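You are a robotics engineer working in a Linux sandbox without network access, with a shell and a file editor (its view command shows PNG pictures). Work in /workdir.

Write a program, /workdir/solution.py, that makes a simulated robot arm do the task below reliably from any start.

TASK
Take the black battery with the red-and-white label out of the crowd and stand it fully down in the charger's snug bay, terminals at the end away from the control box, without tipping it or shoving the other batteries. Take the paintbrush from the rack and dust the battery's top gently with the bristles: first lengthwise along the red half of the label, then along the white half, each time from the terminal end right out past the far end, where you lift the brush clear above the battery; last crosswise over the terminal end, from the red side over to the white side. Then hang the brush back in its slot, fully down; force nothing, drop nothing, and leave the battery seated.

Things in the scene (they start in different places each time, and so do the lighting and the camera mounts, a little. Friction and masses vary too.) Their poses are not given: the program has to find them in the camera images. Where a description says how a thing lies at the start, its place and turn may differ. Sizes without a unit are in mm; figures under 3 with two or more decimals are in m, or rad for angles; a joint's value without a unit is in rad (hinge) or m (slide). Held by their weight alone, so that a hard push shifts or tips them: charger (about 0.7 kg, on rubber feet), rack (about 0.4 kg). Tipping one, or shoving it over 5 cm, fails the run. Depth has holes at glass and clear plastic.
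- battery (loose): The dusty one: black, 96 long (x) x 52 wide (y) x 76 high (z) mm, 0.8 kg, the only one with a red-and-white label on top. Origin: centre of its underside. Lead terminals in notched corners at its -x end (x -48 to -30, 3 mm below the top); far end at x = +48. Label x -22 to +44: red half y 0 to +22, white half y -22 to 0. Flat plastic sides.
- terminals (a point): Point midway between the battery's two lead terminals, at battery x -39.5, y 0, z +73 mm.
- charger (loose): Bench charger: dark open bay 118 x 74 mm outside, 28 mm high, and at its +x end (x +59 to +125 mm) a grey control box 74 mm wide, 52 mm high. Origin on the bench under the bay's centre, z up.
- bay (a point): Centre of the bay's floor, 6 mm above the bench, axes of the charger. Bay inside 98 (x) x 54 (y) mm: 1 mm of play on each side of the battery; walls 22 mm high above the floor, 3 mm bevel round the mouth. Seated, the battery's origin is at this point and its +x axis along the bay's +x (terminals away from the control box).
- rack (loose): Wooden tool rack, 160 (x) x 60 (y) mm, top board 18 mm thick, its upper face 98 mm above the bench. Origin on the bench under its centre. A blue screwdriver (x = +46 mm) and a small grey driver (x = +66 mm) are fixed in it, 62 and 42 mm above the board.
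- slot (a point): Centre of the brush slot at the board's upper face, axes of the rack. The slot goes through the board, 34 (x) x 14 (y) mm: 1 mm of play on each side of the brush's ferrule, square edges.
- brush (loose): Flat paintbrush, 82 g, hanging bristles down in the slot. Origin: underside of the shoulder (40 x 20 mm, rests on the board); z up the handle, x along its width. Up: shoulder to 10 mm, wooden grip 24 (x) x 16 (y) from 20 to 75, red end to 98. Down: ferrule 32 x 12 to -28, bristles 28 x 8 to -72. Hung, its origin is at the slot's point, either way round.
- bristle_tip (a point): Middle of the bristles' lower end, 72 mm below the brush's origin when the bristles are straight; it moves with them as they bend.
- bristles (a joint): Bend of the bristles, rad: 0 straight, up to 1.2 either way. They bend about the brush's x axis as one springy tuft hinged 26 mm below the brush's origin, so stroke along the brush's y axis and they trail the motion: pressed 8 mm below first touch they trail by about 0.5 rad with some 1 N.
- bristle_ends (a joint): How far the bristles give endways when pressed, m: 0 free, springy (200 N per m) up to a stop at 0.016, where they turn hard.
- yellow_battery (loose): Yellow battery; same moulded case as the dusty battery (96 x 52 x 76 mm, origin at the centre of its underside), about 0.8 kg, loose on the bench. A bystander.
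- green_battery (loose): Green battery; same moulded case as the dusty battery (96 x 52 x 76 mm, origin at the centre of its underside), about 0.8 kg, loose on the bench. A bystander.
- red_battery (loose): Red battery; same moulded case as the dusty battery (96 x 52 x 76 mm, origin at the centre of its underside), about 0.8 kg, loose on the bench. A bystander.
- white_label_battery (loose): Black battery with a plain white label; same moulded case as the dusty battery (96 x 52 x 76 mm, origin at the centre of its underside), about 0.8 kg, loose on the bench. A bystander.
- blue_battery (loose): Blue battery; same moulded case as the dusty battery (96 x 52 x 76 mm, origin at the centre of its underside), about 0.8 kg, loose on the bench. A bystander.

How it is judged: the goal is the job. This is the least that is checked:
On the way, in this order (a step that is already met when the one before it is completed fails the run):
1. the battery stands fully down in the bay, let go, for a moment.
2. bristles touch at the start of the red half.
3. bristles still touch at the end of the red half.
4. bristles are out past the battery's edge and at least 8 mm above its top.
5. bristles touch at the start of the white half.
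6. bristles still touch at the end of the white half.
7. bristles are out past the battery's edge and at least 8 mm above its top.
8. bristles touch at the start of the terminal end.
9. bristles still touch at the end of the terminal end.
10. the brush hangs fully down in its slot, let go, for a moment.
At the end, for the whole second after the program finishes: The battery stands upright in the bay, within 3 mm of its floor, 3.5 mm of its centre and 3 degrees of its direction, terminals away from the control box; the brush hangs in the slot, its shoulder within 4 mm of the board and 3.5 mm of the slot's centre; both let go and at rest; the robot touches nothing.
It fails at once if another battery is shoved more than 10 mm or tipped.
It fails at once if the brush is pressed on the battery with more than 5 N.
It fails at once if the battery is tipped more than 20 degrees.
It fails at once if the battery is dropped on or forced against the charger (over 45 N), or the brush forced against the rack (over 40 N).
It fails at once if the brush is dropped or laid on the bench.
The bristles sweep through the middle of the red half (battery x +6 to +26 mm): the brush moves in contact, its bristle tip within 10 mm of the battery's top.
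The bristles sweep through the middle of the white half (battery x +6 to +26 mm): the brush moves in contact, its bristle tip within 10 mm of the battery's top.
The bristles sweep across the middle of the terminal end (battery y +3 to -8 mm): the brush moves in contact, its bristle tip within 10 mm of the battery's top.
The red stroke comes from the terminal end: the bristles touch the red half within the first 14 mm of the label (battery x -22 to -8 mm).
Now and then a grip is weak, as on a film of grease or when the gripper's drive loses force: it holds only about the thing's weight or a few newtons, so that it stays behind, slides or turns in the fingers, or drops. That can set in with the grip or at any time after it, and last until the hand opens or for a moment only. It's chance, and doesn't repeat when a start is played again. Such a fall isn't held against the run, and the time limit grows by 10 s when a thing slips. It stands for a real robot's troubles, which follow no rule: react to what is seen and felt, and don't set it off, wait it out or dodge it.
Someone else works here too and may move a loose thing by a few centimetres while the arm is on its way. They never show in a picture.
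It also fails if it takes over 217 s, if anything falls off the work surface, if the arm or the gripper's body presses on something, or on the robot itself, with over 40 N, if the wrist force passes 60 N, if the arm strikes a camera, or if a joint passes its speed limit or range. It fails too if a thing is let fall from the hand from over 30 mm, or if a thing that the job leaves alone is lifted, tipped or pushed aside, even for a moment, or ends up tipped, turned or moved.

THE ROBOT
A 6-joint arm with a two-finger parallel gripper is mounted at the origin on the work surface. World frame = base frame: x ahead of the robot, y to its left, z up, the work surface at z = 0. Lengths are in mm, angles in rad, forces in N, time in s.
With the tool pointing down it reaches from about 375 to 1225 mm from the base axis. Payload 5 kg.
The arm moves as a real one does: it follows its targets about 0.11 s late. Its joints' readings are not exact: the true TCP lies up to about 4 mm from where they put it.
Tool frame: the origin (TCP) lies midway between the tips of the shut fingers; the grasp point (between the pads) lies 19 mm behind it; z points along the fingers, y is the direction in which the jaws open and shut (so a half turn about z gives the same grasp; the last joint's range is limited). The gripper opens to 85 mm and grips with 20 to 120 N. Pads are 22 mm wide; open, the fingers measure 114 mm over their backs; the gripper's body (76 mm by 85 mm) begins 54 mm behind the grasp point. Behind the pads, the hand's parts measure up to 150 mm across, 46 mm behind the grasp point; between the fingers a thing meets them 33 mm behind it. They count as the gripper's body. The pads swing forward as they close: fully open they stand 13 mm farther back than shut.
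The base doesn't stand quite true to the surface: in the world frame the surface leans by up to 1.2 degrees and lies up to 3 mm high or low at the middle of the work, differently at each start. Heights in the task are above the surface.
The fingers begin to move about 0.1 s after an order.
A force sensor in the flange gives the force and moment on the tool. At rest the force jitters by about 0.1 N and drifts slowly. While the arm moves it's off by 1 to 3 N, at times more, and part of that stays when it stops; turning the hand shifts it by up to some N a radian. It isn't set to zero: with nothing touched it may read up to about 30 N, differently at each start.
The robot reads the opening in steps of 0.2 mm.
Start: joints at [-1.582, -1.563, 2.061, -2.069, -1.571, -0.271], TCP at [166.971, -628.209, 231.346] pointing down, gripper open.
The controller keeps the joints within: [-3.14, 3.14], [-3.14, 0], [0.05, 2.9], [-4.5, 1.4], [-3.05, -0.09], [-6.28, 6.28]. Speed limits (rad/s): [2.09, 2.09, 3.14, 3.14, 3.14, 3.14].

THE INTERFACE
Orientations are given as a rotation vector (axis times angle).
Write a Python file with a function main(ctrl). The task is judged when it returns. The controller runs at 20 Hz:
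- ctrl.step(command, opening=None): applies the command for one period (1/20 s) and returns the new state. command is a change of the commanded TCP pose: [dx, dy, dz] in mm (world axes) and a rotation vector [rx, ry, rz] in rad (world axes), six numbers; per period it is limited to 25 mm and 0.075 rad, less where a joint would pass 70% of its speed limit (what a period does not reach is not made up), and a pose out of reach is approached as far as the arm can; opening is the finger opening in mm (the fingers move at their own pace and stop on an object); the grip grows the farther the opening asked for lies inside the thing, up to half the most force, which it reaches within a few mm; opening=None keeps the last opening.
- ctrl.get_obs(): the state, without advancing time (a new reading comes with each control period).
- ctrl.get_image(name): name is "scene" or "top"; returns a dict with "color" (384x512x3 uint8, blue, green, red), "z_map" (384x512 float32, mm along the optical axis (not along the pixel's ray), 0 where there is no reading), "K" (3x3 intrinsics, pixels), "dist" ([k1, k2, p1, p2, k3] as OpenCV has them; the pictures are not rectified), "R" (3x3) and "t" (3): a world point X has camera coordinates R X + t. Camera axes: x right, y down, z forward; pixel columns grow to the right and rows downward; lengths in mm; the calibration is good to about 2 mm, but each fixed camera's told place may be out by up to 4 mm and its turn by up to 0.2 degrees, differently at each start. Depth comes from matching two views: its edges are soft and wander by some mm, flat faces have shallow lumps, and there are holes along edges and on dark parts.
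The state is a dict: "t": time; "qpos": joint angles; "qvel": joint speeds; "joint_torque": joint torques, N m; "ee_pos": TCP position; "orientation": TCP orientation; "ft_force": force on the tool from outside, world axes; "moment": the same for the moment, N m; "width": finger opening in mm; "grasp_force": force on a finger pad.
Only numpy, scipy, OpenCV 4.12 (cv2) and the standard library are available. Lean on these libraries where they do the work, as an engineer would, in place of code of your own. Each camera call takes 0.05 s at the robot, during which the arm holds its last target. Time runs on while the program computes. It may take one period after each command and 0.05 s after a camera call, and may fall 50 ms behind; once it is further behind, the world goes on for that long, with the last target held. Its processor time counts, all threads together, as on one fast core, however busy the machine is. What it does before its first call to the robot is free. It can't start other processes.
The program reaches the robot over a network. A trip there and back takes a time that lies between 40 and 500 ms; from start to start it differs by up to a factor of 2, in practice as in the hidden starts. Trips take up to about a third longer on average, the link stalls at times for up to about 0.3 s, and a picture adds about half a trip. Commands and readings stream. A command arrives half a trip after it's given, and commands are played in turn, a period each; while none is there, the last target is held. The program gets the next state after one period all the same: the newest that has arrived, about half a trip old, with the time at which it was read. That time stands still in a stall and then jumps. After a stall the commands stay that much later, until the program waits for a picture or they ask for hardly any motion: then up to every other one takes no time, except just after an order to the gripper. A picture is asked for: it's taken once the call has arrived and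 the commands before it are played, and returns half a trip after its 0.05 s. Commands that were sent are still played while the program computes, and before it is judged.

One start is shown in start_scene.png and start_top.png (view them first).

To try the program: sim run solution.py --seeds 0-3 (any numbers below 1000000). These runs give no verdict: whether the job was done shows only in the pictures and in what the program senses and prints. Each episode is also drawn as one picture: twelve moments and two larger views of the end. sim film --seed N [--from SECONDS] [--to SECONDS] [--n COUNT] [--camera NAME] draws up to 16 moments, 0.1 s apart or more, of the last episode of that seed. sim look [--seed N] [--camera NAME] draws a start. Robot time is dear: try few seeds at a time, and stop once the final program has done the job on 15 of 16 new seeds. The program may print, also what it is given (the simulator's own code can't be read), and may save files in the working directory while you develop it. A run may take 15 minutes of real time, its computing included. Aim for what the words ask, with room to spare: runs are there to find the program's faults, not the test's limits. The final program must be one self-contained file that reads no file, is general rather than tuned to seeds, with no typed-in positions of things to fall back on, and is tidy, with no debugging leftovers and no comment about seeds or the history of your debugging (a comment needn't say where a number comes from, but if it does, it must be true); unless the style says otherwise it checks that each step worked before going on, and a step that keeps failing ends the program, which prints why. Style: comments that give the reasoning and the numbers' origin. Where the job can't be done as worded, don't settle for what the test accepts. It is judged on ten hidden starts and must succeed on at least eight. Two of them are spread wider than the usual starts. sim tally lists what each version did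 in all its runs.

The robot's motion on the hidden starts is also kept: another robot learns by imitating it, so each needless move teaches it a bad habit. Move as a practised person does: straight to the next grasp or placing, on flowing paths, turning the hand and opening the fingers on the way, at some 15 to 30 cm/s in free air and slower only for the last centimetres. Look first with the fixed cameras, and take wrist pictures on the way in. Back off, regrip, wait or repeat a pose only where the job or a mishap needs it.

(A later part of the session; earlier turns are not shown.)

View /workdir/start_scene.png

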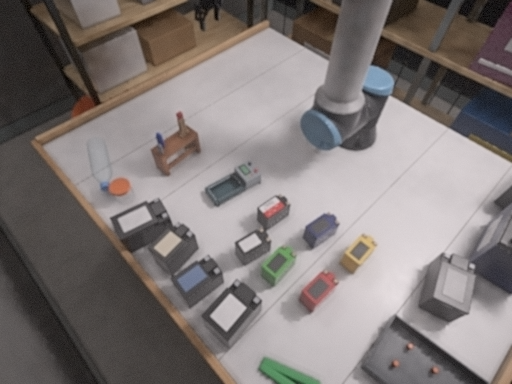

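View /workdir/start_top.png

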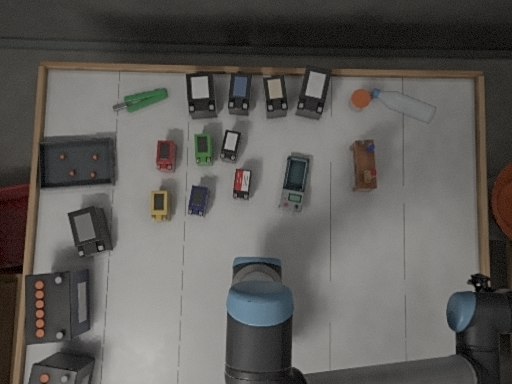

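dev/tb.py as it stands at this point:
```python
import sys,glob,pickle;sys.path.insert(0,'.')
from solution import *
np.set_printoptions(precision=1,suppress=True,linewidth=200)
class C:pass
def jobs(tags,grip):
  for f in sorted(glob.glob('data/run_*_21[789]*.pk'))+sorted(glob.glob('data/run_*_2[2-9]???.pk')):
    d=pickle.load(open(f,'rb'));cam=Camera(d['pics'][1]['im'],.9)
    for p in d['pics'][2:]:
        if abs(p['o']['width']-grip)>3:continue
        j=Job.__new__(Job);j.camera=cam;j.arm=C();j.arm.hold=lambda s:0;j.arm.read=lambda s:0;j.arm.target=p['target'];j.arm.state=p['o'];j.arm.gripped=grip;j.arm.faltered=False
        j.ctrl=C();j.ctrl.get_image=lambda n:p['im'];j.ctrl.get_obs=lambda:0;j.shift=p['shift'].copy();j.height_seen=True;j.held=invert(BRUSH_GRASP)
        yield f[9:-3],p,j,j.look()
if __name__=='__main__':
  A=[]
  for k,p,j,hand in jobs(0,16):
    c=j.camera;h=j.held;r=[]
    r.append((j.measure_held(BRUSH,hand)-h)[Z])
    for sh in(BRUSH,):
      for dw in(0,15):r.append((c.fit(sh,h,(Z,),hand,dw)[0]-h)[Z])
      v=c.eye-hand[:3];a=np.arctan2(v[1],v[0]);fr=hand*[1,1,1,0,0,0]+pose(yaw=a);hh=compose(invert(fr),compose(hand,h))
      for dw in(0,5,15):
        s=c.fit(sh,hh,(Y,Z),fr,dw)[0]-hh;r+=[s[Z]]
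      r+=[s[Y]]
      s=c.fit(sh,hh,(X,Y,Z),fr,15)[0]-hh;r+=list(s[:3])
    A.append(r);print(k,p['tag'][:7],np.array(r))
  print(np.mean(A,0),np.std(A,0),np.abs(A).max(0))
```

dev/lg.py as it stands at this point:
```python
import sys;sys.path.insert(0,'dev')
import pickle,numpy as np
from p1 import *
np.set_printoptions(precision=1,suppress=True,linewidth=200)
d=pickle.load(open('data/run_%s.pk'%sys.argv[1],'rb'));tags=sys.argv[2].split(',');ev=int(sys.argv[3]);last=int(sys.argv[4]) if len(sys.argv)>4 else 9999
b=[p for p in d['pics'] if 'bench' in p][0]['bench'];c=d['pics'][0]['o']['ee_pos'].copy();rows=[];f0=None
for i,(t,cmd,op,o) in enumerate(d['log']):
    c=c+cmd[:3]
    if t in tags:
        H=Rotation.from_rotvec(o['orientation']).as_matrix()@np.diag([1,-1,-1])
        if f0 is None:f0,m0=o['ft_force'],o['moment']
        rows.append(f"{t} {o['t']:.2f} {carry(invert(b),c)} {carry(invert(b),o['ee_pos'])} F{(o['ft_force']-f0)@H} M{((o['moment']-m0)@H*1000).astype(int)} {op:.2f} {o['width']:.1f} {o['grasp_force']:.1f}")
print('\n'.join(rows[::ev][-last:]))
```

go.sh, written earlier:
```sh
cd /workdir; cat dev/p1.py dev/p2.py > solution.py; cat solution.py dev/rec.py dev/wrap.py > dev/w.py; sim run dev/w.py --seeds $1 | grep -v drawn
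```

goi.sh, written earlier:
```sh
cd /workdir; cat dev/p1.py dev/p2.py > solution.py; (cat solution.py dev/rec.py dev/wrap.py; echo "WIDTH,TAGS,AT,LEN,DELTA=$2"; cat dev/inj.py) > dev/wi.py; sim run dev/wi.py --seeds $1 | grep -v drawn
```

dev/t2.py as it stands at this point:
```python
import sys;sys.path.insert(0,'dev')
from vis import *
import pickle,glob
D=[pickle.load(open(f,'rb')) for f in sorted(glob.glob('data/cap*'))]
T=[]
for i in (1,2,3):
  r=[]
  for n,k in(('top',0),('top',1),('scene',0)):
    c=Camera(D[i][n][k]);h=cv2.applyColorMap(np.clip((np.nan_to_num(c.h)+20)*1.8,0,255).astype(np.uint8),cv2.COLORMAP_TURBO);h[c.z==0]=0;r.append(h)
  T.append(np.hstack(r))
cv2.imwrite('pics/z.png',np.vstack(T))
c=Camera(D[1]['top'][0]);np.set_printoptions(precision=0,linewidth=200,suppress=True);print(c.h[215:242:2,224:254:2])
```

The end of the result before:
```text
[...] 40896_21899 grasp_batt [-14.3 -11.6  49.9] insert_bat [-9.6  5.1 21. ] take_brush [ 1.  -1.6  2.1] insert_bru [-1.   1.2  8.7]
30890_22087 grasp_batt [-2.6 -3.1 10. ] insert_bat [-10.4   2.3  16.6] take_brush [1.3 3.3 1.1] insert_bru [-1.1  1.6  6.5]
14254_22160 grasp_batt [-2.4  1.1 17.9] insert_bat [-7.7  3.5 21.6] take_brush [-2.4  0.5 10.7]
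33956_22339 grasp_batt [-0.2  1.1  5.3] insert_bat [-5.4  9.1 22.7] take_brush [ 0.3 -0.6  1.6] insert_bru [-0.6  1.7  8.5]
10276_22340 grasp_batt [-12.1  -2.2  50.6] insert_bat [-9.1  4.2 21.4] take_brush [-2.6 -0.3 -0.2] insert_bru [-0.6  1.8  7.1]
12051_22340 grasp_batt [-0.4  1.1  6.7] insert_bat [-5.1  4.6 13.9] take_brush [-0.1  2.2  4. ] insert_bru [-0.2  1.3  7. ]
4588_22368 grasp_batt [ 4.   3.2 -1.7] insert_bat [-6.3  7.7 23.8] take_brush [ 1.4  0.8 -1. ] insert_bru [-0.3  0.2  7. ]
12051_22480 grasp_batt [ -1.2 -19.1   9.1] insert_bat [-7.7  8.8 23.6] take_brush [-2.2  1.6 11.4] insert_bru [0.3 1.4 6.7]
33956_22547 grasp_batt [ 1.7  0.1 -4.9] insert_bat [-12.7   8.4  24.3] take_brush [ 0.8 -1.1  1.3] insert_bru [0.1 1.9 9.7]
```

```bash
cd /workdir; sim run solution.py --seeds 104-107 | grep -v drawn; sim run solution.py --seeds 108-111 | grep -v drawn
```

```text
seed 104: ran (42.25 s, 1.77 s of it while the program computed)
  peaks (forces smoothed over 0.04 s; joint_speed as a share of its limit): {'wrist_N': 47.0, 'joint_speed': 0.54}
  printed:
    The battery has slipped; taking it anew.
    Done: the battery is seated and dusted, and the brush is back in its slot.
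seed 105: ran (38.43 s, 1.32 s of it while the program computed)
  peaks (forces smoothed over 0.04 s; joint_speed as a share of its limit): {'wrist_N': 18.94, 'joint_speed': 0.51}; upsets: ['battery was moved 29 mm at 3.9 s']
  printed:
    Done: the battery is seated and dusted, and the brush is back in its slot.
seed 106: ran (36.12 s, 1.27 s of it while the program computed)
  peaks (forces smoothed over 0.04 s; joint_speed as a share of its limit): {'wrist_N': 19.81, 'joint_speed': 0.47}
  printed:
    Done: the battery is seated and dusted, and the brush is back in its slot.
seed 107: ran (38.07 s, 1.26 s of it while the program computed)
  peaks (forces smoothed over 0.04 s; joint_speed as a share of its limit): {'wrist_N': 22.39, 'joint_speed': 0.51}
  printed:
    Done: the battery is seated and dusted, and the brush is back in its slot.
4 run
seed 108: ran (36.91 s, 1.48 s of it while the program computed)
  peaks (forces smoothed over 0.04 s; joint_speed as a share of its limit): {'wrist_N': 20.6, 'joint_speed': 0.55}; upsets: ['battery was moved 27 mm at 4.6 s']
  printed:
    Done: the battery is seated and dusted, and the brush is back in its slot.
seed 109: ran (59.13 s, 2.63 s of it while the program computed)
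  peaks (forces smoothed over 0.04 s; joint_speed as a share of its limit): {'wrist_N': 22.76, 'joint_speed': 0.58}
  printed:
    The brush has slipped; taking it anew.
    The brush has slipped; taking it anew.
    The brush has slipped; taking it anew.
    The brush has slipped; taking it anew.
    Stopped: the bristles were not felt on the red half.
seed 110: ran (35.58 s, 1.31 s of it while the program computed)
  peaks (forces smoothed over 0.04 s; joint_speed as a share of its limit): {'wrist_N': 20.84, 'joint_speed': 0.43}
  printed:
    Done: the battery is seated and dusted, and the brush is back in its slot.
seed 111: ran (36.54 s, 1.47 s of it while the program computed)
  peaks (forces smoothed over 0.04 s; joint_speed as a share of its limit): {'wrist_N': 14.85, 'joint_speed': 0.45}
  printed:
    Done: the battery is seated and dusted, and the brush is back in its slot.
4 run
```

```bash
cd /workdir; sim film --seed 104 --from 4.5 --to 12 --n 16; sh dev/go.sh 104,109
```

```text
picture: /workdir/pics/part_2_104.png
seed 104: ran (37.71 s, 1.4 s of it while the program computed)
  peaks (forces smoothed over 0.04 s; joint_speed as a share of its limit): {'wrist_N': 20.31, 'joint_speed': 0.54}
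  printed:
    0.0-0.9 __init__ [445.2 301.    1.4] [566.3 -64.9 169.3] [ 497.7 -266.6   -2.6]
    5.0-5.6 look [ 2.2 -1.1 -0.6] 
    5.6-5.7 locate_battery True [ 187.  -336.9    0.  -167.9    0.     0. ]
    10.2-10.7 look [ 1.6 -2.8  0.1] 
    10.7-10.9 measure_held [ 2.2  2.8 -0.8] faltered False
    10.9-15.1 lower touch 0.1 grip 9.1
    16.9-17.4 look [ 1.8 -0.6  1.2] 
    17.5-17.6 locate_battery True [-0.3 -0.2  6.  -0.8  0.   0. ]
    21.2-21.8 look [ 2.  -2.6 -0.8] 
    21.8-21.9 refind battery [ 0.  -0.1  0.6]
    21.9-22.0 measure_held [0.  6.8 0. ] faltered False
    30.6-31.2 look [ 1.8 -0.9  0.7] 
    31.3-31.3 measure_held [0.  0.4 0. ] faltered False
    31.3-34.7 lower touch -0.1 grip 4.0
    35.6-36.1 look [1.8 0.6 1.5] 
    [138. 120.]
    [142. 119.]
    [172. 173.]
    Done: the battery is seated and dusted, and the brush is back in its slot.
    saved 34087_22909
seed 109: ran (61.66 s, 1.89 s of it while the program computed)
  peaks (forces smoothed over 0.04 s; joint_speed as a share of its limit): {'wrist_N': 23.49, 'joint_speed': 0.58}
  printed:
    0.0-0.9 __init__ [484.8 270.2   3.2] [ 421.2 -162.9  175.5] [ 432.9 -298.6   -0.2]
    4.8-5.3 look [ 2.8 -5.6  0.1] 
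    5.3-5.3 locate_battery True [ -29.  -436.8    0.  -172.3    0.     0. ]
    9.9-10.3 look [ 1.9 -8.2  1.1] 
    10.3-10.5 measure_held [ 3.   1.2 -1.8] faltered False
    10.6-15.2 lower touch 0.5 grip 8.5
    16.9-17.4 look [ 2.1 -6.1  2. ] 
    17.5-17.5 locate_battery True [0.7 0.7 6.  0.4 0.  0. ]
    19.1-19.6 move INTERRUPTED at [ 393.  -304.5  192.1] w 16.0 f 2.8
    19.6-20.0 look [ 1.9 -4.7  2.3] 
    20.1-20.2 measure_held [ 0.  -6.1  0. ] faltered True
    20.2-21.2 lower touch 28.8 grip 3.9
    21.8-23.8 lower touch 16.8 grip 4.3
    24.4-26.7 lower touch None grip 3.5
    27.6-28.1 look [ 1.5 -5.7  1.3] 
    [0 0]
    28.1-28.1 stroke_felt red half NOT FELT
    The brush has slipped; taking it anew.
    29.6-30.4 move INTERRUPTED at [ 403.3 -285.5  242. ] w 15.8 f 13.3
    31.2-31.7 look [ 1.3 -6.6  1.7] 
    31.8-31.9 measure_held [0.  2.1 0. ] faltered True
    31.9-34.3 lower touch 28.1 grip 13.4
    34.9-37.4 lower touch 0.0 grip 13.5
    38.3-38.8 look [ 1.8 -5.7  1.7] 
    [0 0]
    38.8-38.8 stroke_felt red half NOT FELT
    The brush has slipped; taking it anew.
    42.4-42.9 look [ 2.7 -4.5  3. ] 
    42.9-43.0 refind battery [-0.1  0.2 -0.2]
    43.0-43.1 measure_held [ 0.  -7.7  0. ] faltered False
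    51.3-51.8 look [ 2.2 -7.2  1.7] 
    51.8-52.0 measure_held [0.  1.4 0. ] faltered False
    52.0-53.3 lower touch 27.8 grip 3.4
    The ferrule has touched the slot's edge; shifting it.
    53.9-54.8 lower touch 27.9 grip 3.6
    The ferrule has touched the slot's edge; shifting it.
    55.5-58.8 lower touch -0.2 grip 3.2
    59.7-60.1 look [ 2.4 -5.3  2.3] 
    [166. 159.]
    [170. 162.]
    [223. 209.]
    Done: the battery is seated and dusted, and the brush is back in its slot.
    saved 52635_22949
2 run
```

```bash
cd /workdir; ls -t pics/film*_109.png pics/film*_104.png; cat > dev/tb2.py <<'E'
import sys;sys.path.insert(0,'dev')
from tb import *
A=[];T=[]
SH={'all':BRUSH,'handle':HANDLE,'nobr':Shape(BRUSH_PARTS[1:]),'plain':Shape([(l,f,True) for l,f,p in BRUSH_PARTS]),'plainh':Shape([(l,f,True) for l,f,p in HANDLE_PARTS]),'plainf':Shape([(l,f,True) for l,f,p in BRUSH_PARTS[1:]])}
print(list(SH))
for k,p,j,hand in jobs(0,16):
    if p['o']['grasp_force']<45:continue
    c=j.camera;h=j.held;r=[(j.measure_held(BRUSH,hand)-h)[Z]]
    for sh in SH.values():r.append((j.fit_held(sh,hand,h,False)[0]-h)[Z])
    A.append(r);print(k,p['tag'][:7],np.array(r))
    if abs(r[0])>3.8:
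        P=c.project(carry(compose(hand,h),[[0,0,0],[-20,0,0],[20,0,0],[0,0,-28],[0,0,-72],[0,0,98]]));u,v=P[0].astype(int)
        x=cv2.resize(c.colour[v-32:v+28,u-25:u+25],None,fx=7,fy=7,interpolation=cv2.INTER_CUBIC)
        for q in P:cv2.circle(x,tuple(((q-[u-25,v-32]+.5)*7).astype(int).tolist()),2,(0,255,0),-1)
        cv2.putText(x,'%.1f'%r[0],(5,20),0,.7,(0,0,255),2);T.append(x)
print(np.mean(A,0),np.std(A,0),np.abs(A).max(0),sep='\n')
T+=[T[0]*0]*(-len(T)%4);cv2.imwrite('pics/z.png',np.vstack([np.hstack(T[i:i+4]) for i in range(0,len(T),4)]))
E
python3 dev/tb2.py
```

View /workdir/pics/z.png

View /workdir/pics/part_2_104.png

```text
pics/film_64_109.png
pics/film_64_104.png
pics/film_62_109.png
pics/film_58_104.png
['all', 'handle', 'nobr', 'plain', 'plainh', 'plainf']
10067_21835 stroke_ [-0.2 -0.2 -3.8 -2.8  0.2 -1.1  0.5]
10067_21835 to_rack [  3.2   3.2   1.1   1.6   2.7 -21.6   1.8]
12634_21774 stroke_ [ 2.6  2.6 -2.1  1.6  3.8 -6.  -0.5]
12634_21774 to_rack [-3.6 -3.6 -3.3 -4.  -2.  -4.3 -3.3]
14254_21776 stroke_ [  0.1   0.1 -12.2  -7.8  -5.2  -0.5  -0.1]
14254_21776 to_rack [ 0.7  0.7  0.2 -0.5  0.7  0.4  0.2]
1603_21841 stroke_ [0.7 0.7 0.4 0.  4.8 0.7 0.9]
1603_21841 to_rack [-2.8 -2.8 -4.7 -3.  -2.9 -3.8 -1.8]
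18963_21834 stroke_ [ 4.   4.   1.   1.   6.9 -3.7 -0.7]
18963_21834 to_rack [ 2.   2.   1.2  1.5  0.8 -0.6 -0.4]
25229_21888 stroke_ [ 2.2  2.2 -5.4  0.7  3.2 -5.4  0.8]
25229_21888 to_rack [ 2.2  2.2 -3.4 -0.6  2.7 -1.2  1.5]
30890_21773 stroke_ [ 1.   1.  -5.7 -1.8  0.5 -6.4 -1.2]
30890_21773 to_rack [-1.7 -1.7 -4.3 -2.5 -2.9 -7.6 -2.9]
31500_21842 stroke_ [-0.2 -0.2  3.  -0.5  2.8 -3.8 -2.9]
31500_21842 to_rack [-0.8 -0.8 -2.6 -2.9 -0.7 -5.6 -2.5]
39292_21772 stroke_ [ 0.6  0.6  2.9 -0.8  2.2 -2.8 -1.1]
39292_21772 to_rack [ 3.1  3.1 -1.6  0.2  7.6  4.   3.2]
40896_21899 stroke_ [-0.3 -0.3 -0.9 -0.5  3.6 -2.  -1.2]
40896_21899 to_rack [-3.4 -3.4 -4.5 -2.9 -4.  -6.2 -3.6]
40896_21899 stroke_ [-0.3 -0.3 -2.5 -1.8  1.7 -4.4 -3.2]
40896_21899 to_rack [-5.5 -5.5 -7.3 -1.6  3.2 -7.9 -0. ]
10276_22340 sweep [-0.1 -0.1 -8.6 -5.9 -2.3 -5.7 -4.3]
10276_22340 to_rack [ 0.2  0.2 -0.4 -0.1  0.3  0.5  0.4]
12051_22340 sweep [ 0.5  0.5 -2.1 -1.4  4.5  2.5  0.6]
12051_22340 to_rack [-2.1 -2.1 -4.  -3.3  2.8 -1.6  1.7]
12051_22480 sweep [ 0.3  0.3 -3.3 -1.4  1.6  6.3  1. ]
12051_22480 to_rack [-2.4 -2.4 -5.3 -3.6  2.9 -1.4  0.6]
14254_22160 stroke_ [ 4.3  4.3 -6.8 -7.7  2.7 -0.7  2.4]
30890_22087 to_rack [-2.2 -2.2 -1.  -4.2 -1.  -9.6 -9.1]
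30890_22087 stroke_ [ 0.2  0.2 -3.4 -2.8 -0.1 -3.9 -2.7]
30890_22087 to_rack [-4.9 -4.9 -4.9 -5.2 -3.7 -9.1 -5.9]
33956_22339 sweep [ 3.9  3.9 -0.4  1.3  5.1  0.6 -0.3]
33956_22339 to_rack [ 3.6  3.6 -3.1  1.3  6.4  2.3  5. ]
33956_22547 sweep [ 3.6  3.6 -1.4 -1.1  5.  -1.2 -2.6]
33956_22547 sweep [ 3.   3.   0.1  5.8  5.6 10.1  7.9]
33956_22547 to_rack [ 3.3  3.3 -5.4 -2.3  5.5 -1.5  3. ]
34087_22909 sweep [ 6.8  6.8 -0.9 -1.2  9.1 -0.8 -1.5]
34087_22909 to_rack [ 0.4  0.4 -3.4 -3.1 -0.5 -2.6 -1. ]
4588_22368 sweep [  3.7   3.7 -23.1   2.5   3.  -19.    1.8]
4588_22368 to_rack [ 1.2  1.2 -3.4 -0.2  1.7 -5.1  0.8]
52635_22949 sweep [-7.7 -7.7 -7.5 -7.1 -2.7 -7.1 -1.5]
52635_22949 to_rack [ 1.4  1.4  1.5 -0.   4.4  1.9  2.3]
[ 0.5  0.5 -3.3 -1.6  1.9 -3.1 -0.4]
[2.9 2.9 4.3 2.7 3.3 5.5 2.8]
[ 7.7  7.7 23.1  7.8  9.1 21.6  9.1]
```

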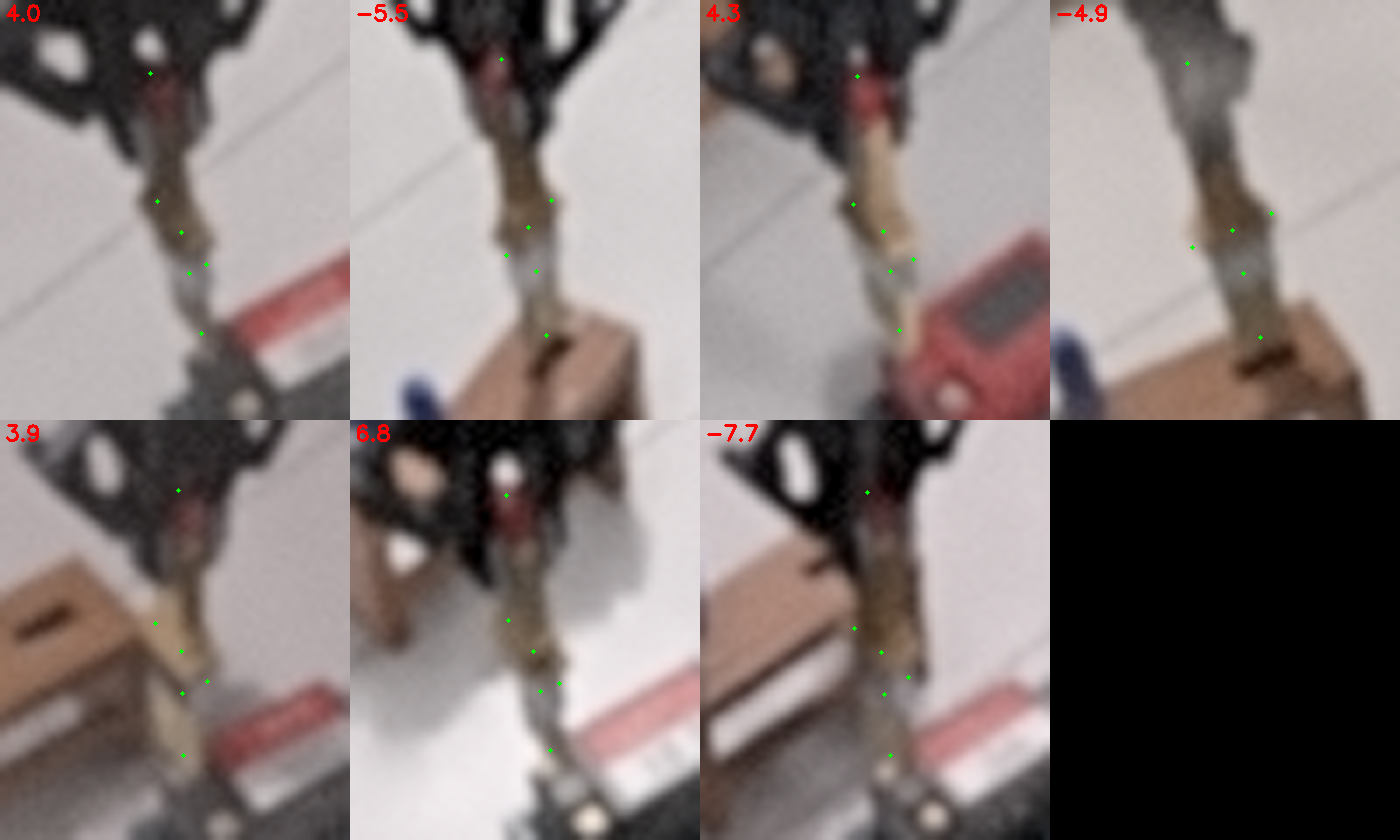

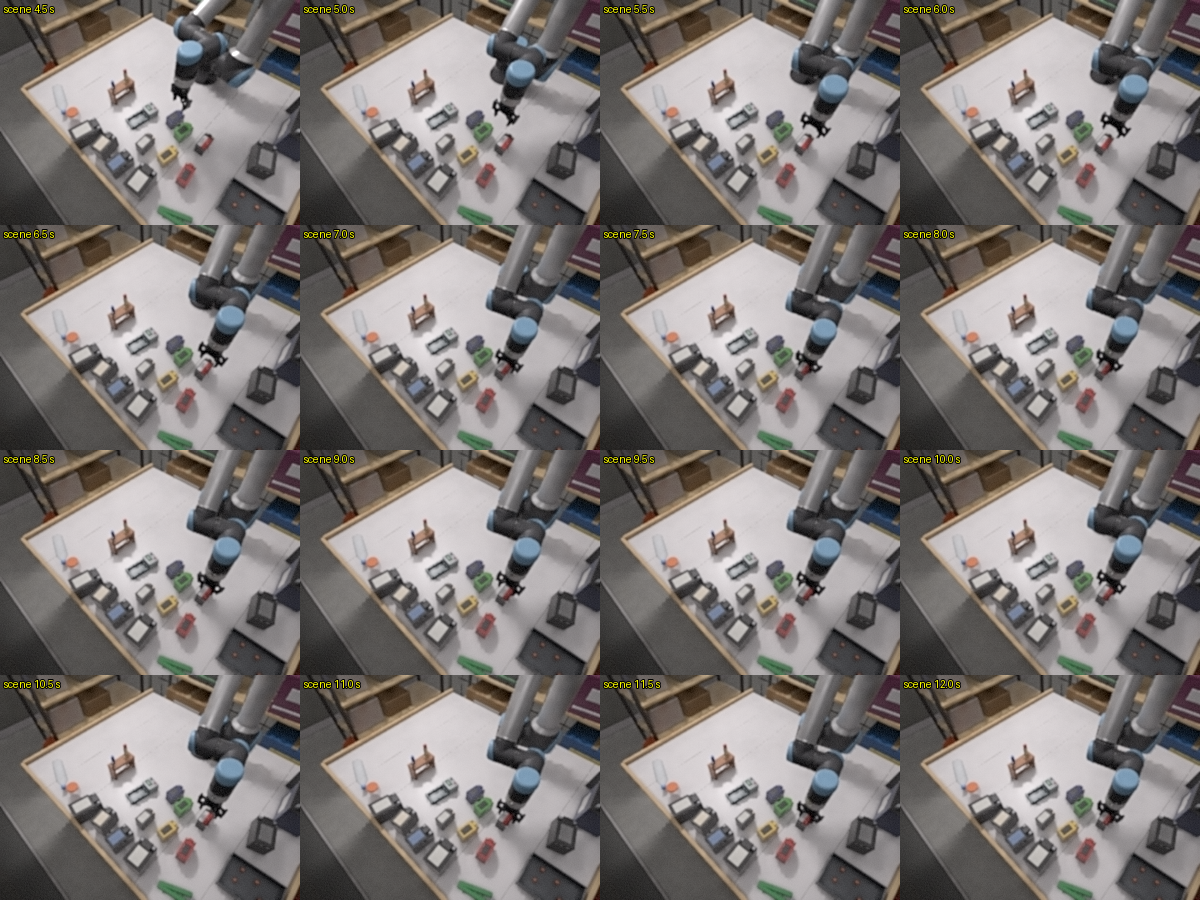

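View /workdir/pics/film_62_109.png

```bash
cd /workdir; python3 dev/lg.py 20881_21617 place_battery,put_battery_back 2 | head -30; sh dev/goi.sh 104 "52,('place_battery',),2,6,0.1" > /tmp/o; head -12 /tmp/o; k=$(grep saved /tmp/o | awk '{print $2}'); python3 dev/lg.py $k place_battery,put_battery_back 1 | head -60;  python3 dev/lg.py 10276_22340 grasp_battery 1 8
```

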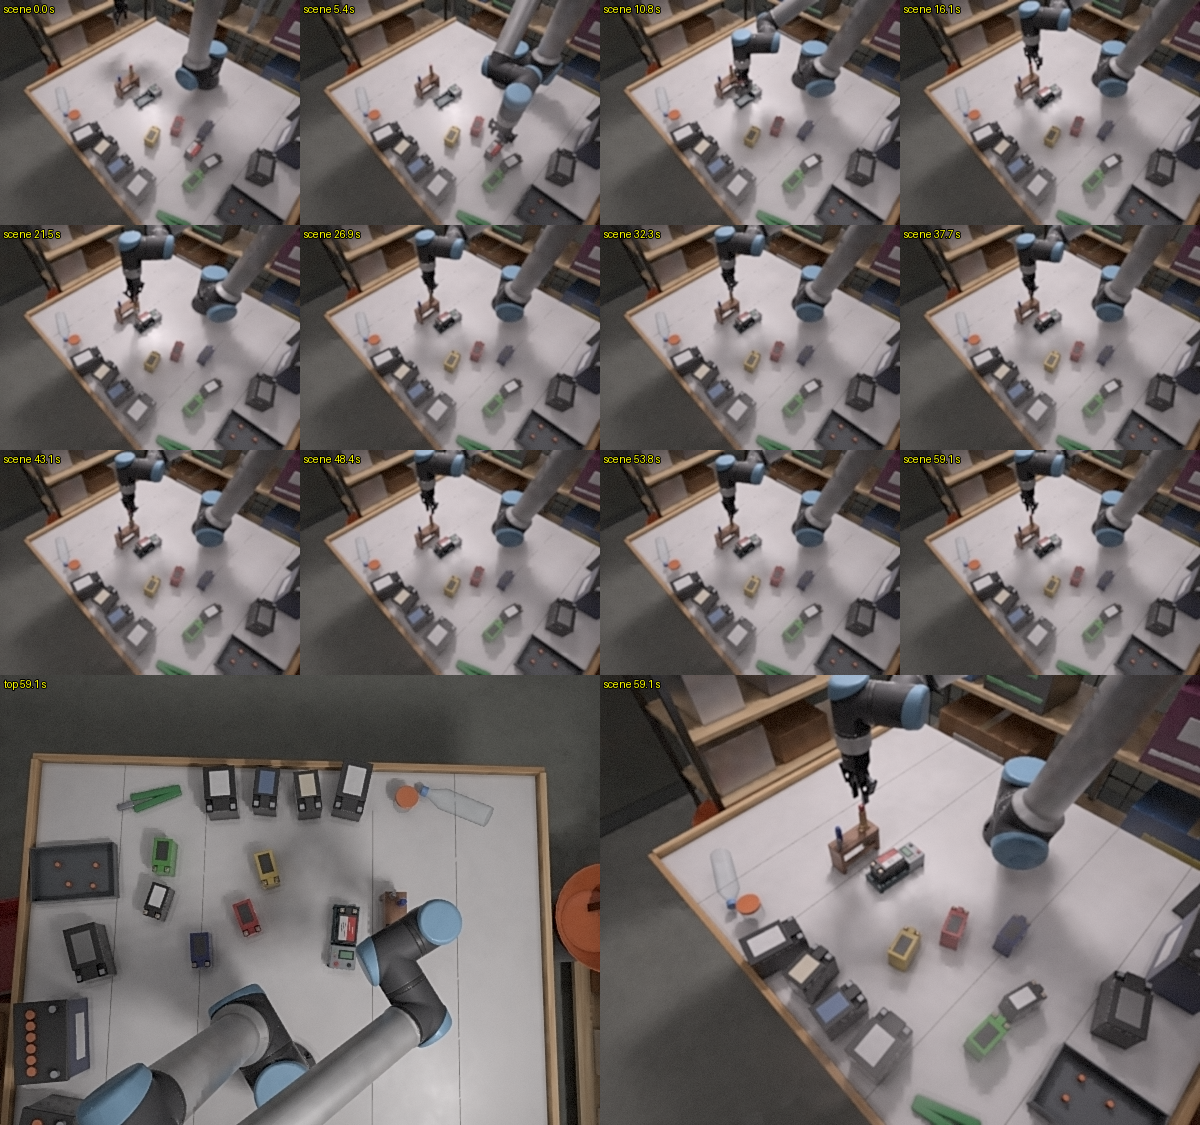

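```text
place_battery 7.25 [578.1 367.8  40.8] [578.3 367.8  40.8] F[0. 0. 0.] M[0 0 0] 46.00 51.3 66.6
place_battery 7.35 [578.1 367.8  43.7] [578.3 367.8  40.8] F[ 0.   0.1 -0.6] M[ 30 -49 -25] 46.00 51.3 66.5
place_battery 7.45 [578.1 367.6  53.2] [578.2 367.8  40.8] F[ 0.9 -0.2 -3.9] M[  62 -242   -2] 46.00 51.5 43.3
place_battery 7.55 [578.2 365.7  63.7] [577.8 367.7  41.6] F[-0.1 -0.2 -6.4] M[174 -39 -13] 46.00 51.7 35.3
place_battery 7.65 [578.4 364.3  68.5] [577.6 367.5  46.5] F[ 0.7  1.1 -7.4] M[307  40 -39] 46.00 51.5 29.9
put_battery_back 7.74 [578.3 364.6  68.5] [577.8 367.   55.5] F[ 0.6  1.4 -6.2] M[424  45 -28] 46.00 51.5 21.8
put_battery_back 7.85 [578.2 365.7  68.5] [578.3 365.3  64.7] F[ 0.4  0.7 -6. ] M[308  46 -23] 46.00 51.1 34.0
put_battery_back 7.95 [578.1 367.   68.5] [578.4 364.7  68. ] F[-0.4  0.8 -5.5] M[358  17 -17] 46.00 50.8 35.3
put_battery_back 8.04 [578.1 367.7  68.5] [578.2 365.   68.4] F[ 0.1 -1.2 -5.9] M[-58  23 -22] 46.00 50.8 35.4
put_battery_back 8.15 [578.1 367.8  68.5] [578.  366.   68.4] F[-0.8 -0.8 -5.7] M[-46  89 -12] 51.90 50.8 35.4
put_battery_back 8.25 [578.1 367.8  68.4] [578.  367.1  68.4] F[-0.5 -1.5 -5.7] M[-40  79 -21] 51.90 50.8 35.4
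put_battery_back 8.35 [578.1 367.8  66.2] [577.9 367.6  68.4] F[ 0.1 -1.7 -5.6] M[-55  70 -22] 51.90 50.8 35.4
put_battery_back 8.45 [578.1 367.8  61. ] [577.8 367.6  68.2] F[-1.  -1.2 -4.9] M[ -3 297 -18] 51.90 51.9 2.8
put_battery_back 8.54 [578.1 367.8  55. ] [578.1 367.8  67.9] F[-2.3 -1.1  3.7] M[-29 612 -31] 51.90 51.9 3.3
put_battery_back 8.65 [578.1 367.8  49. ] [578.6 367.9  65. ] F[-0.3 -1.1  4.9] M[-147  130  -11] 51.90 51.9 3.9
put_battery_back 8.74 [578.1 367.8  43.7] [578.7 367.9  60.3] F[ 0.2 -1.1  5.8] M[-96  72 -14] 51.90 51.9 4.7
put_battery_back 8.85 [578.1 367.8  41. ] [578.8 368.   54. ] F[ 0.3 -0.6  8. ] M[-111   82   -7] 51.90 51.9 5.8
put_battery_back 8.94 [578.1 367.8  40.6] [579.  368.   48.8] F[-0.6 -0.8 10.5] M[-131   87   -9] 51.90 51.9 6.8
put_battery_back 9.05 [578.1 367.8  40.6] [579. 368.  44.] F[ 0.1 -0.3 11.4] M[-120   84   -7] 64.00 51.9 7.8
put_battery_back 9.15 [578.1 367.8  40.8] [579.1 368.   42.1] F[-0.5 -0.7 12.5] M[-165  190    1] 64.00 51.9 8.2
put_battery_back 9.25 [578.1 367.8  43.7] [578.8 368.   41.4] F[-0.6  0.2 -3.4] M[182  90 -19] 64.00 55.5 0.0
put_battery_back 9.35 [578.1 367.8  53.2] [578.1 367.8  40.8] F[-0.3 -0.  -2.9] M[186  46  -8] 64.00 63.9 0.0
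put_battery_back 9.44 [578.1 367.8  69.3] [578.  367.7  41.5] F[-0.6 -0.3 -3.2] M[191  39 -24] 64.00 63.9 0.0
put_battery_back 9.52 [578.1 367.8  87.9] [577.9 367.7  44.4] F[-0.6 -0.1 -4. ] M[181  52  -9] 64.00 63.9 0.0
put_battery_back 9.62 [578.1 367.8 103.6] [577.8 367.6  54.8] F[-0.6  0.6 -4. ] M[172  60 -25] 64.00 63.9 0.0
put_battery_back 9.75 [578.1 367.8 112.8] [578.  367.7  75. ] F[ 0.4  0.1 -3.8] M[191  38 -18] 64.00 63.9 0.0
put_battery_back 9.84 [578.1 367.8 115.5] [578.2 367.8  91.2] F[ 0.2  0.3 -2.5] M[181  38 -21] 64.00 63.9 0.0
put_battery_back 9.95 [578.1 367.8 115.6] [578.4 367.9 106.2] F[ 0.2 -0.5 -1.7] M[195  43 -12] 68.00 63.9 0.0
put_battery_back 10.04 [578.1 367.8 115.6] [578.4 367.9 113. ] F[ 0.2  0.3 -2.5] M[178  32 -18] 68.00 63.9 0.0
place_battery 12.36 [577.8 367.8  41.7] [578.  367.8  40.9] F[ 0.6 -0.3  0.1] M[195  66 -24] 46.00 51.3 67.5
seed 104: ran (43.53 s, 1.59 s of it while the program computed)
  peaks (forces smoothed over 0.04 s; joint_speed as a share of its limit): {'wrist_N': 20.3, 'joint_speed': 0.54}
  printed:
    0.0-0.9 __init__ [445.3 301.    1.3] [566.4 -64.8 169.3] [ 497.8 -266.4   -2.6]
    5.0-5.6 look [ 2.6 -1.   0. ] 
    5.6-5.7 locate_battery True [ 186.9 -336.9    0.  -167.9    0.     0. ]
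    inject [447.8 299.8  38.2]
    7.3-7.9 move INTERRUPTED at [449.7 294.2  94.3] w 52.2 f 0.1
    The battery has slipped; taking it anew.
    10.8-11.3 look [ 2.2 -1.3 -1.2] 
    11.3-11.5 locate_battery True [ 187.9 -336.9    0.  -168.     0.     0. ]
    15.9-16.6 look [ 1.9 -2.9 -0.1] 
place_battery 7.32 [447.8 299.8  38.2] [448.1 299.9  38.2] F[0. 0. 0.] M[0 0 0] 46.00 51.3 64.8
place_battery 7.37 [447.8 299.8  39.1] [448.1 299.9  38.2] F[-3.  -2.7  5.3] M[-689  687    4] 52.10 51.5 65.5
place_battery 7.45 [447.8 299.8  41.1] [448.1 299.9  38.2] F[-3.1 -2.8  4.8] M[-708  755   -1] 52.10 51.5 65.5
place_battery 7.49 [447.8 299.8  44.9] [448.1 299.9  38.2] F[-3.2 -2.8  5. ] M[-707  750    6] 52.10 51.5 65.6
place_battery 7.54 [447.8 299.8  50.6] [448.1 299.9  38.2] F[-3.1 -3.2  4.8] M[-707  753   -1] 52.10 51.5 65.6
place_battery 7.60 [447.8 299.8  58.1] [448.1 299.9  38.2] F[-2.  -2.8  2.1] M[-593  471    6] 52.10 51.5 65.4
place_battery 7.64 [447.9 299.7  66.7] [447.9 299.8  38.3] F[-2.6 -2.7 -2.1] M[-566  610    3] 52.10 51.5 64.8
place_battery 7.70 [448.1 299.   75.9] [447.4 299.7  38.7] F[-3.2 -3.5 -5.5] M[-558  781   -5] 46.00 51.9 4.7
place_battery 7.73 [448.5 297.7  83.4] [447.4 299.7  39.6] F[-3.2 -3.3  1. ] M[-536  765   -1] 46.00 52.2 0.0
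place_battery 7.78 [449.1 296.1  88.9] [447.5 299.7  41.8] F[-3.  -2.5  0.1] M[-543  725   -5] 46.00 52.2 0.0
place_battery 7.83 [449.5 294.8  92.5] [447.6 299.7  45.5] F[-3.1 -2.  -0.4] M[-643  709  -19] 46.00 52.2 0.2
place_battery 7.88 [449.7 294.2  94.3] [447.6 299.7  51.5] F[-2.5 -2.7  0.8] M[-610  746  -11] 46.00 52.2 0.1
put_battery_back 7.94 [449.7 294.2  94.5] [447.7 299.6  59.7] F[-3.2 -2.5  0.6] M[-531  746    1] 46.00 52.2 0.0
put_battery_back 7.98 [449.7 294.2  95.4] [447.8 299.4  66.5] F[-2.9 -2.   1.2] M[-264  766  -12] 46.00 52.2 0.5
put_battery_back 8.05 [449.7 294.2  97.4] [448.  298.3  76.9] F[-3.5 -2.5 -3.9] M[-476  812  -10] 46.00 50.0 66.2
put_battery_back 8.10 [449.6 294.4 100.8] [448.5 297.1  83.5] F[-4.2 -3.1 -3.6] M[-514  735  -15] 46.00 50.0 66.3
put_battery_back 8.16 [449.5 294.8 105. ] [449.1 295.7  89.1] F[-2.3 -3.3 -3. ] M[-568  720   -4] 46.00 50.0 66.3
put_battery_back 8.20 [449.2 295.6 108.6] [449.3 294.9  91.7] F[-2.6 -3.1 -3. ] M[-618  733  -13] 46.00 50.0 66.3
put_battery_back 8.25 [448.9 296.7 110.3] [449.4 294.5  93.4] F[-3.5 -2.6 -3.9] M[-567  733  -12] 46.00 50.0 66.3
put_battery_back 8.30 [448.5 297.8 108.9] [449.3 294.2  94.5] F[-3.4 -2.4 -5.7] M[-549  754  -18] 46.00 50.0 66.3
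put_battery_back 8.35 [448.2 298.8 104.3] [449.2 294.1  96. ] F[-3.6 -2.6 -6.5] M[-552  776  -13] 46.00 50.0 66.3
put_battery_back 8.40 [448.  299.4  97.4] [449.  294.2  98.4] F[-3.7 -2.7 -6.4] M[-545  763  -20] 46.00 50.0 66.3
put_battery_back 8.45 [447.9 299.7  89.8] [448.9 294.5 101.8] F[-3.6 -3.6 -6. ] M[-580  758  -10] 46.00 50.0 66.3
put_battery_back 8.47 [447.8 299.8  82.9] [448.9 294.8 103.5] F[-3.5 -3.2 -4.9] M[-597  768  -11] 46.00 50.0 66.3
put_battery_back 8.53 [447.8 299.8  77.8] [448.8 295.5 106.7] F[-3.3 -2.7 -4. ] M[-578  753  -17] 46.00 50.0 66.3
put_battery_back 8.57 [447.8 299.8  74.5] [448.7 296.5 108.2] F[-3.1 -3.2 -2.6] M[-550  741   -2] 46.00 50.0 66.3
put_battery_back 8.64 [447.8 299.8  72.8] [448.5 297.9 106.3] F[-3.2 -2.8 -2.3] M[-502  753    1] 46.00 50.0 66.3
put_battery_back 8.71 [447.8 299.8  72.2] [448.2 298.9  99.9] F[-3.4 -2.6 -3.1] M[-503  742   -9] 46.00 50.0 66.3
put_battery_back 8.74 [447.8 299.8  72. ] [447.9 299.3  95.7] F[-2.6 -2.1 -3. ] M[-518  756    0] 46.00 50.0 66.3
put_battery_back 8.78 [447.8 299.8  72. ] [447.7 299.5  91.1] F[-3.5 -2.3 -4.5] M[-516  761   -3] 51.90 50.0 66.3
put_battery_back 8.82 [447.8 299.8  72. ] [447.5 299.6  84.7] F[-2.9 -1.5 -5.6] M[-528  732  -17] 51.90 50.0 66.3
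put_battery_back 8.88 [447.8 299.8  71.9] [447.3 299.6  79.4] F[-3.1 -2.8 -6.6] M[-548  757  -12] 51.90 50.0 66.3
put_battery_back 8.95 [447.8 299.8  71.2] [447.1 299.6  74.4] F[-3.6 -2.6 -5.3] M[-560  767   -6] 51.90 50.0 66.3
put_battery_back 8.99 [447.8 299.8  69.7] [447.1 299.6  72.9] F[-2.9 -2.8 -5.1] M[-560  752    1] 51.90 50.0 66.3
put_battery_back 9.04 [447.8 299.8  67.4] [447.1 299.6  72. ] F[-2.9 -2.9 -4.7] M[-559  755   -8] 51.90 50.0 66.3
put_battery_back 9.09 [447.8 299.8  64.5] [447.2 299.6  71.7] F[-3.4 -3.1 -2.8] M[-598  919   -9] 51.90 50.6 48.8
put_battery_back 9.13 [447.8 299.8  61.5] [447.2 299.7  71.6] F[-3.  -3.  -4.1] M[-573  747   -8] 51.90 51.9 4.7
put_battery_back 9.20 [447.8 299.8  58.5] [447.4 299.7  71.5] F[-3.  -3.  -0.8] M[-584  851   -3] 51.90 51.9 2.2
put_battery_back 9.24 [447.8 299.8  55.5] [447.6 299.8  71.4] F[-4.4 -3.5  7.6] M[-740 1290    0] 51.90 51.9 2.6
put_battery_back 9.30 [447.8 299.8  52.5] [448.  299.8  70.5] F[-3.8 -4.   8.3] M[-1103   980   -13] 51.90 51.9 2.9
put_battery_back 9.35 [447.8 299.8  49.5] [448.2 299.9  68.9] F[-3.6 -4.7  8.5] M[-1216   843   -14] 51.90 51.9 3.2
put_battery_back 9.38 [447.8 299.8  46.5] [448.3 299.9  67.5] F[-3.3 -4.7  8.6] M[-1249   806    -7] 51.90 51.9 3.5
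put_battery_back 9.45 [447.8 299.8  43.6] [448.4 299.9  64. ] F[-2.8 -4.7 10.1] M[-1258   777    -2] 51.90 51.9 4.2
put_battery_back 9.50 [447.8 299.8  41.2] [448.4 299.9  61.1] F[-2.8 -4.7 10.9] M[-1284   778    -5] 51.90 51.9 4.7
put_battery_back 9.55 [447.8 299.8  39.4] [448.5 299.9  58.2] F[-3.4 -5.4 11.8] M[-1338   782    -2] 51.90 51.9 5.1
put_battery_back 9.60 [447.8 299.8  38.4] [448.5 299.9  55.3] F[-3.6 -5.5 12.5] M[-1378   791   -10] 51.90 51.9 5.6
put_battery_back 9.64 [447.8 299.8  38.1] [448.6 299.9  52.9] F[-2.9 -6.  13.4] M[-1402   805    -5] 51.90 51.9 6.1
put_battery_back 9.70 [447.8 299.8  38. ] [448.7 299.9  49.7] F[-3.1 -6.  14.7] M[-1505   817    -2] 51.90 51.9 6.6
put_battery_back 9.74 [447.8 299.8  38. ] [448.7 299.9  47.4] F[-2.9 -6.1 15.4] M[-1526   786     0] 64.00 51.9 7.1
put_battery_back 9.78 [447.8 299.8  38. ] [448.8 299.9  45.2] F[-2.7 -5.1 16. ] M[-1535   782     3] 64.00 51.9 7.5
put_battery_back 9.83 [447.8 299.8  38. ] [448.8 299.9  42.8] F[-2.6 -5.8 16.6] M[-1511   770     4] 64.00 51.9 8.0
put_battery_back 9.88 [447.8 299.8  38.2] [448.8 299.9  41. ] F[-2.9 -6.2 17.7] M[-1521   792     2] 64.00 51.9 8.4
put_battery_back 9.93 [447.8 299.8  39.1] [448.8 299.9  39.9] F[-3.2 -6.3 18.1] M[-1561   826     3] 64.00 51.9 8.6
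put_battery_back 10.00 [447.8 299.8  41.1] [448.9 299.9  39.1] F[-4.  -6.5 18.8] M[-1639   911    -4] 64.00 51.9 8.8
put_battery_back 10.06 [447.8 299.8  44.9] [448.8 299.9  38.9] F[-3.4 -2.4  2.8] M[-476  713  -10] 64.00 53.3 0.0
put_battery_back 10.10 [447.8 299.8  50.6] [448.2 299.9  38.4] F[-3.5 -3.2  2.2] M[-561  800   -8] 64.00 59.1 0.0
put_battery_back 10.15 [447.8 299.8  58.1] [447.9 299.8  38.1] F[-3.2 -2.8  2.5] M[-562  763    0] 64.00 63.7 0.0
put_battery_back 10.18 [447.8 299.8  66.7] [447.8 299.8  38.1] F[-3.  -2.6  2.3] M[-550  752   -1] 64.00 63.9 0.0
put_battery_back 10.23 [447.8 299.8  76. ] [447.8 299.8  38.4] F[-2.7 -2.8  1.8] M[-557  743    0] 64.00 63.9 0.0
put_battery_back 10.28 [447.8 299.8  85.3] [447.7 299.8  39.1] F[-2.8 -3.1  2. ] M[-553  746   -3] 64.00 63.9 0.0
grasp_battery 6.79 [344.7 299.9  41.5] [344.6 299.8  46.1] F[-0.6  0.4 -0.9] M[-16   3  -3] 46.00 67.9 0.0
grasp_battery 6.86 [344.7 299.9  41.5] [344.5 299.8  43.3] F[-0.2  0.3 -0.2] M[ 3 13 -9] 46.00 67.9 0.0
grasp_battery 6.90 [344.7 299.9  41.5] [344.6 299.8  42.4] F[ 0.4  0.2 -0.2] M[2 3 1] 46.00 67.9 0.0
grasp_battery 6.96 [344.7 299.9  41.5] [344.6 299.8  41.7] F[0.2 0.5 0.3] M[ 5 11 -6] 46.00 67.9 0.0
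grasp_battery 7.01 [344.7 299.9  41.5] [344.6 299.9  41.6] F[-0.2  0.5  0.3] M[  8  11 -14] 46.00 65.5 0.0
grasp_battery 7.06 [344.7 299.9  41.5] [344.7 299.9  41.5] F[-0.1  0.6  0.5] M[-1 14 -3] 46.00 58.6 0.0
grasp_battery 7.11 [344.7 299.9  41.5] [344.7 299.8  41.5] F[-11.3  -2.6  51.1] M[-1147  2639    46] 46.00 51.5 44.6
grasp_battery 7.14 [344.7 299.9  41.5] [345.  300.   41.7] F[-0.5 -0.1  2.1] M[-415  204    1] 46.00 51.3 64.8
```

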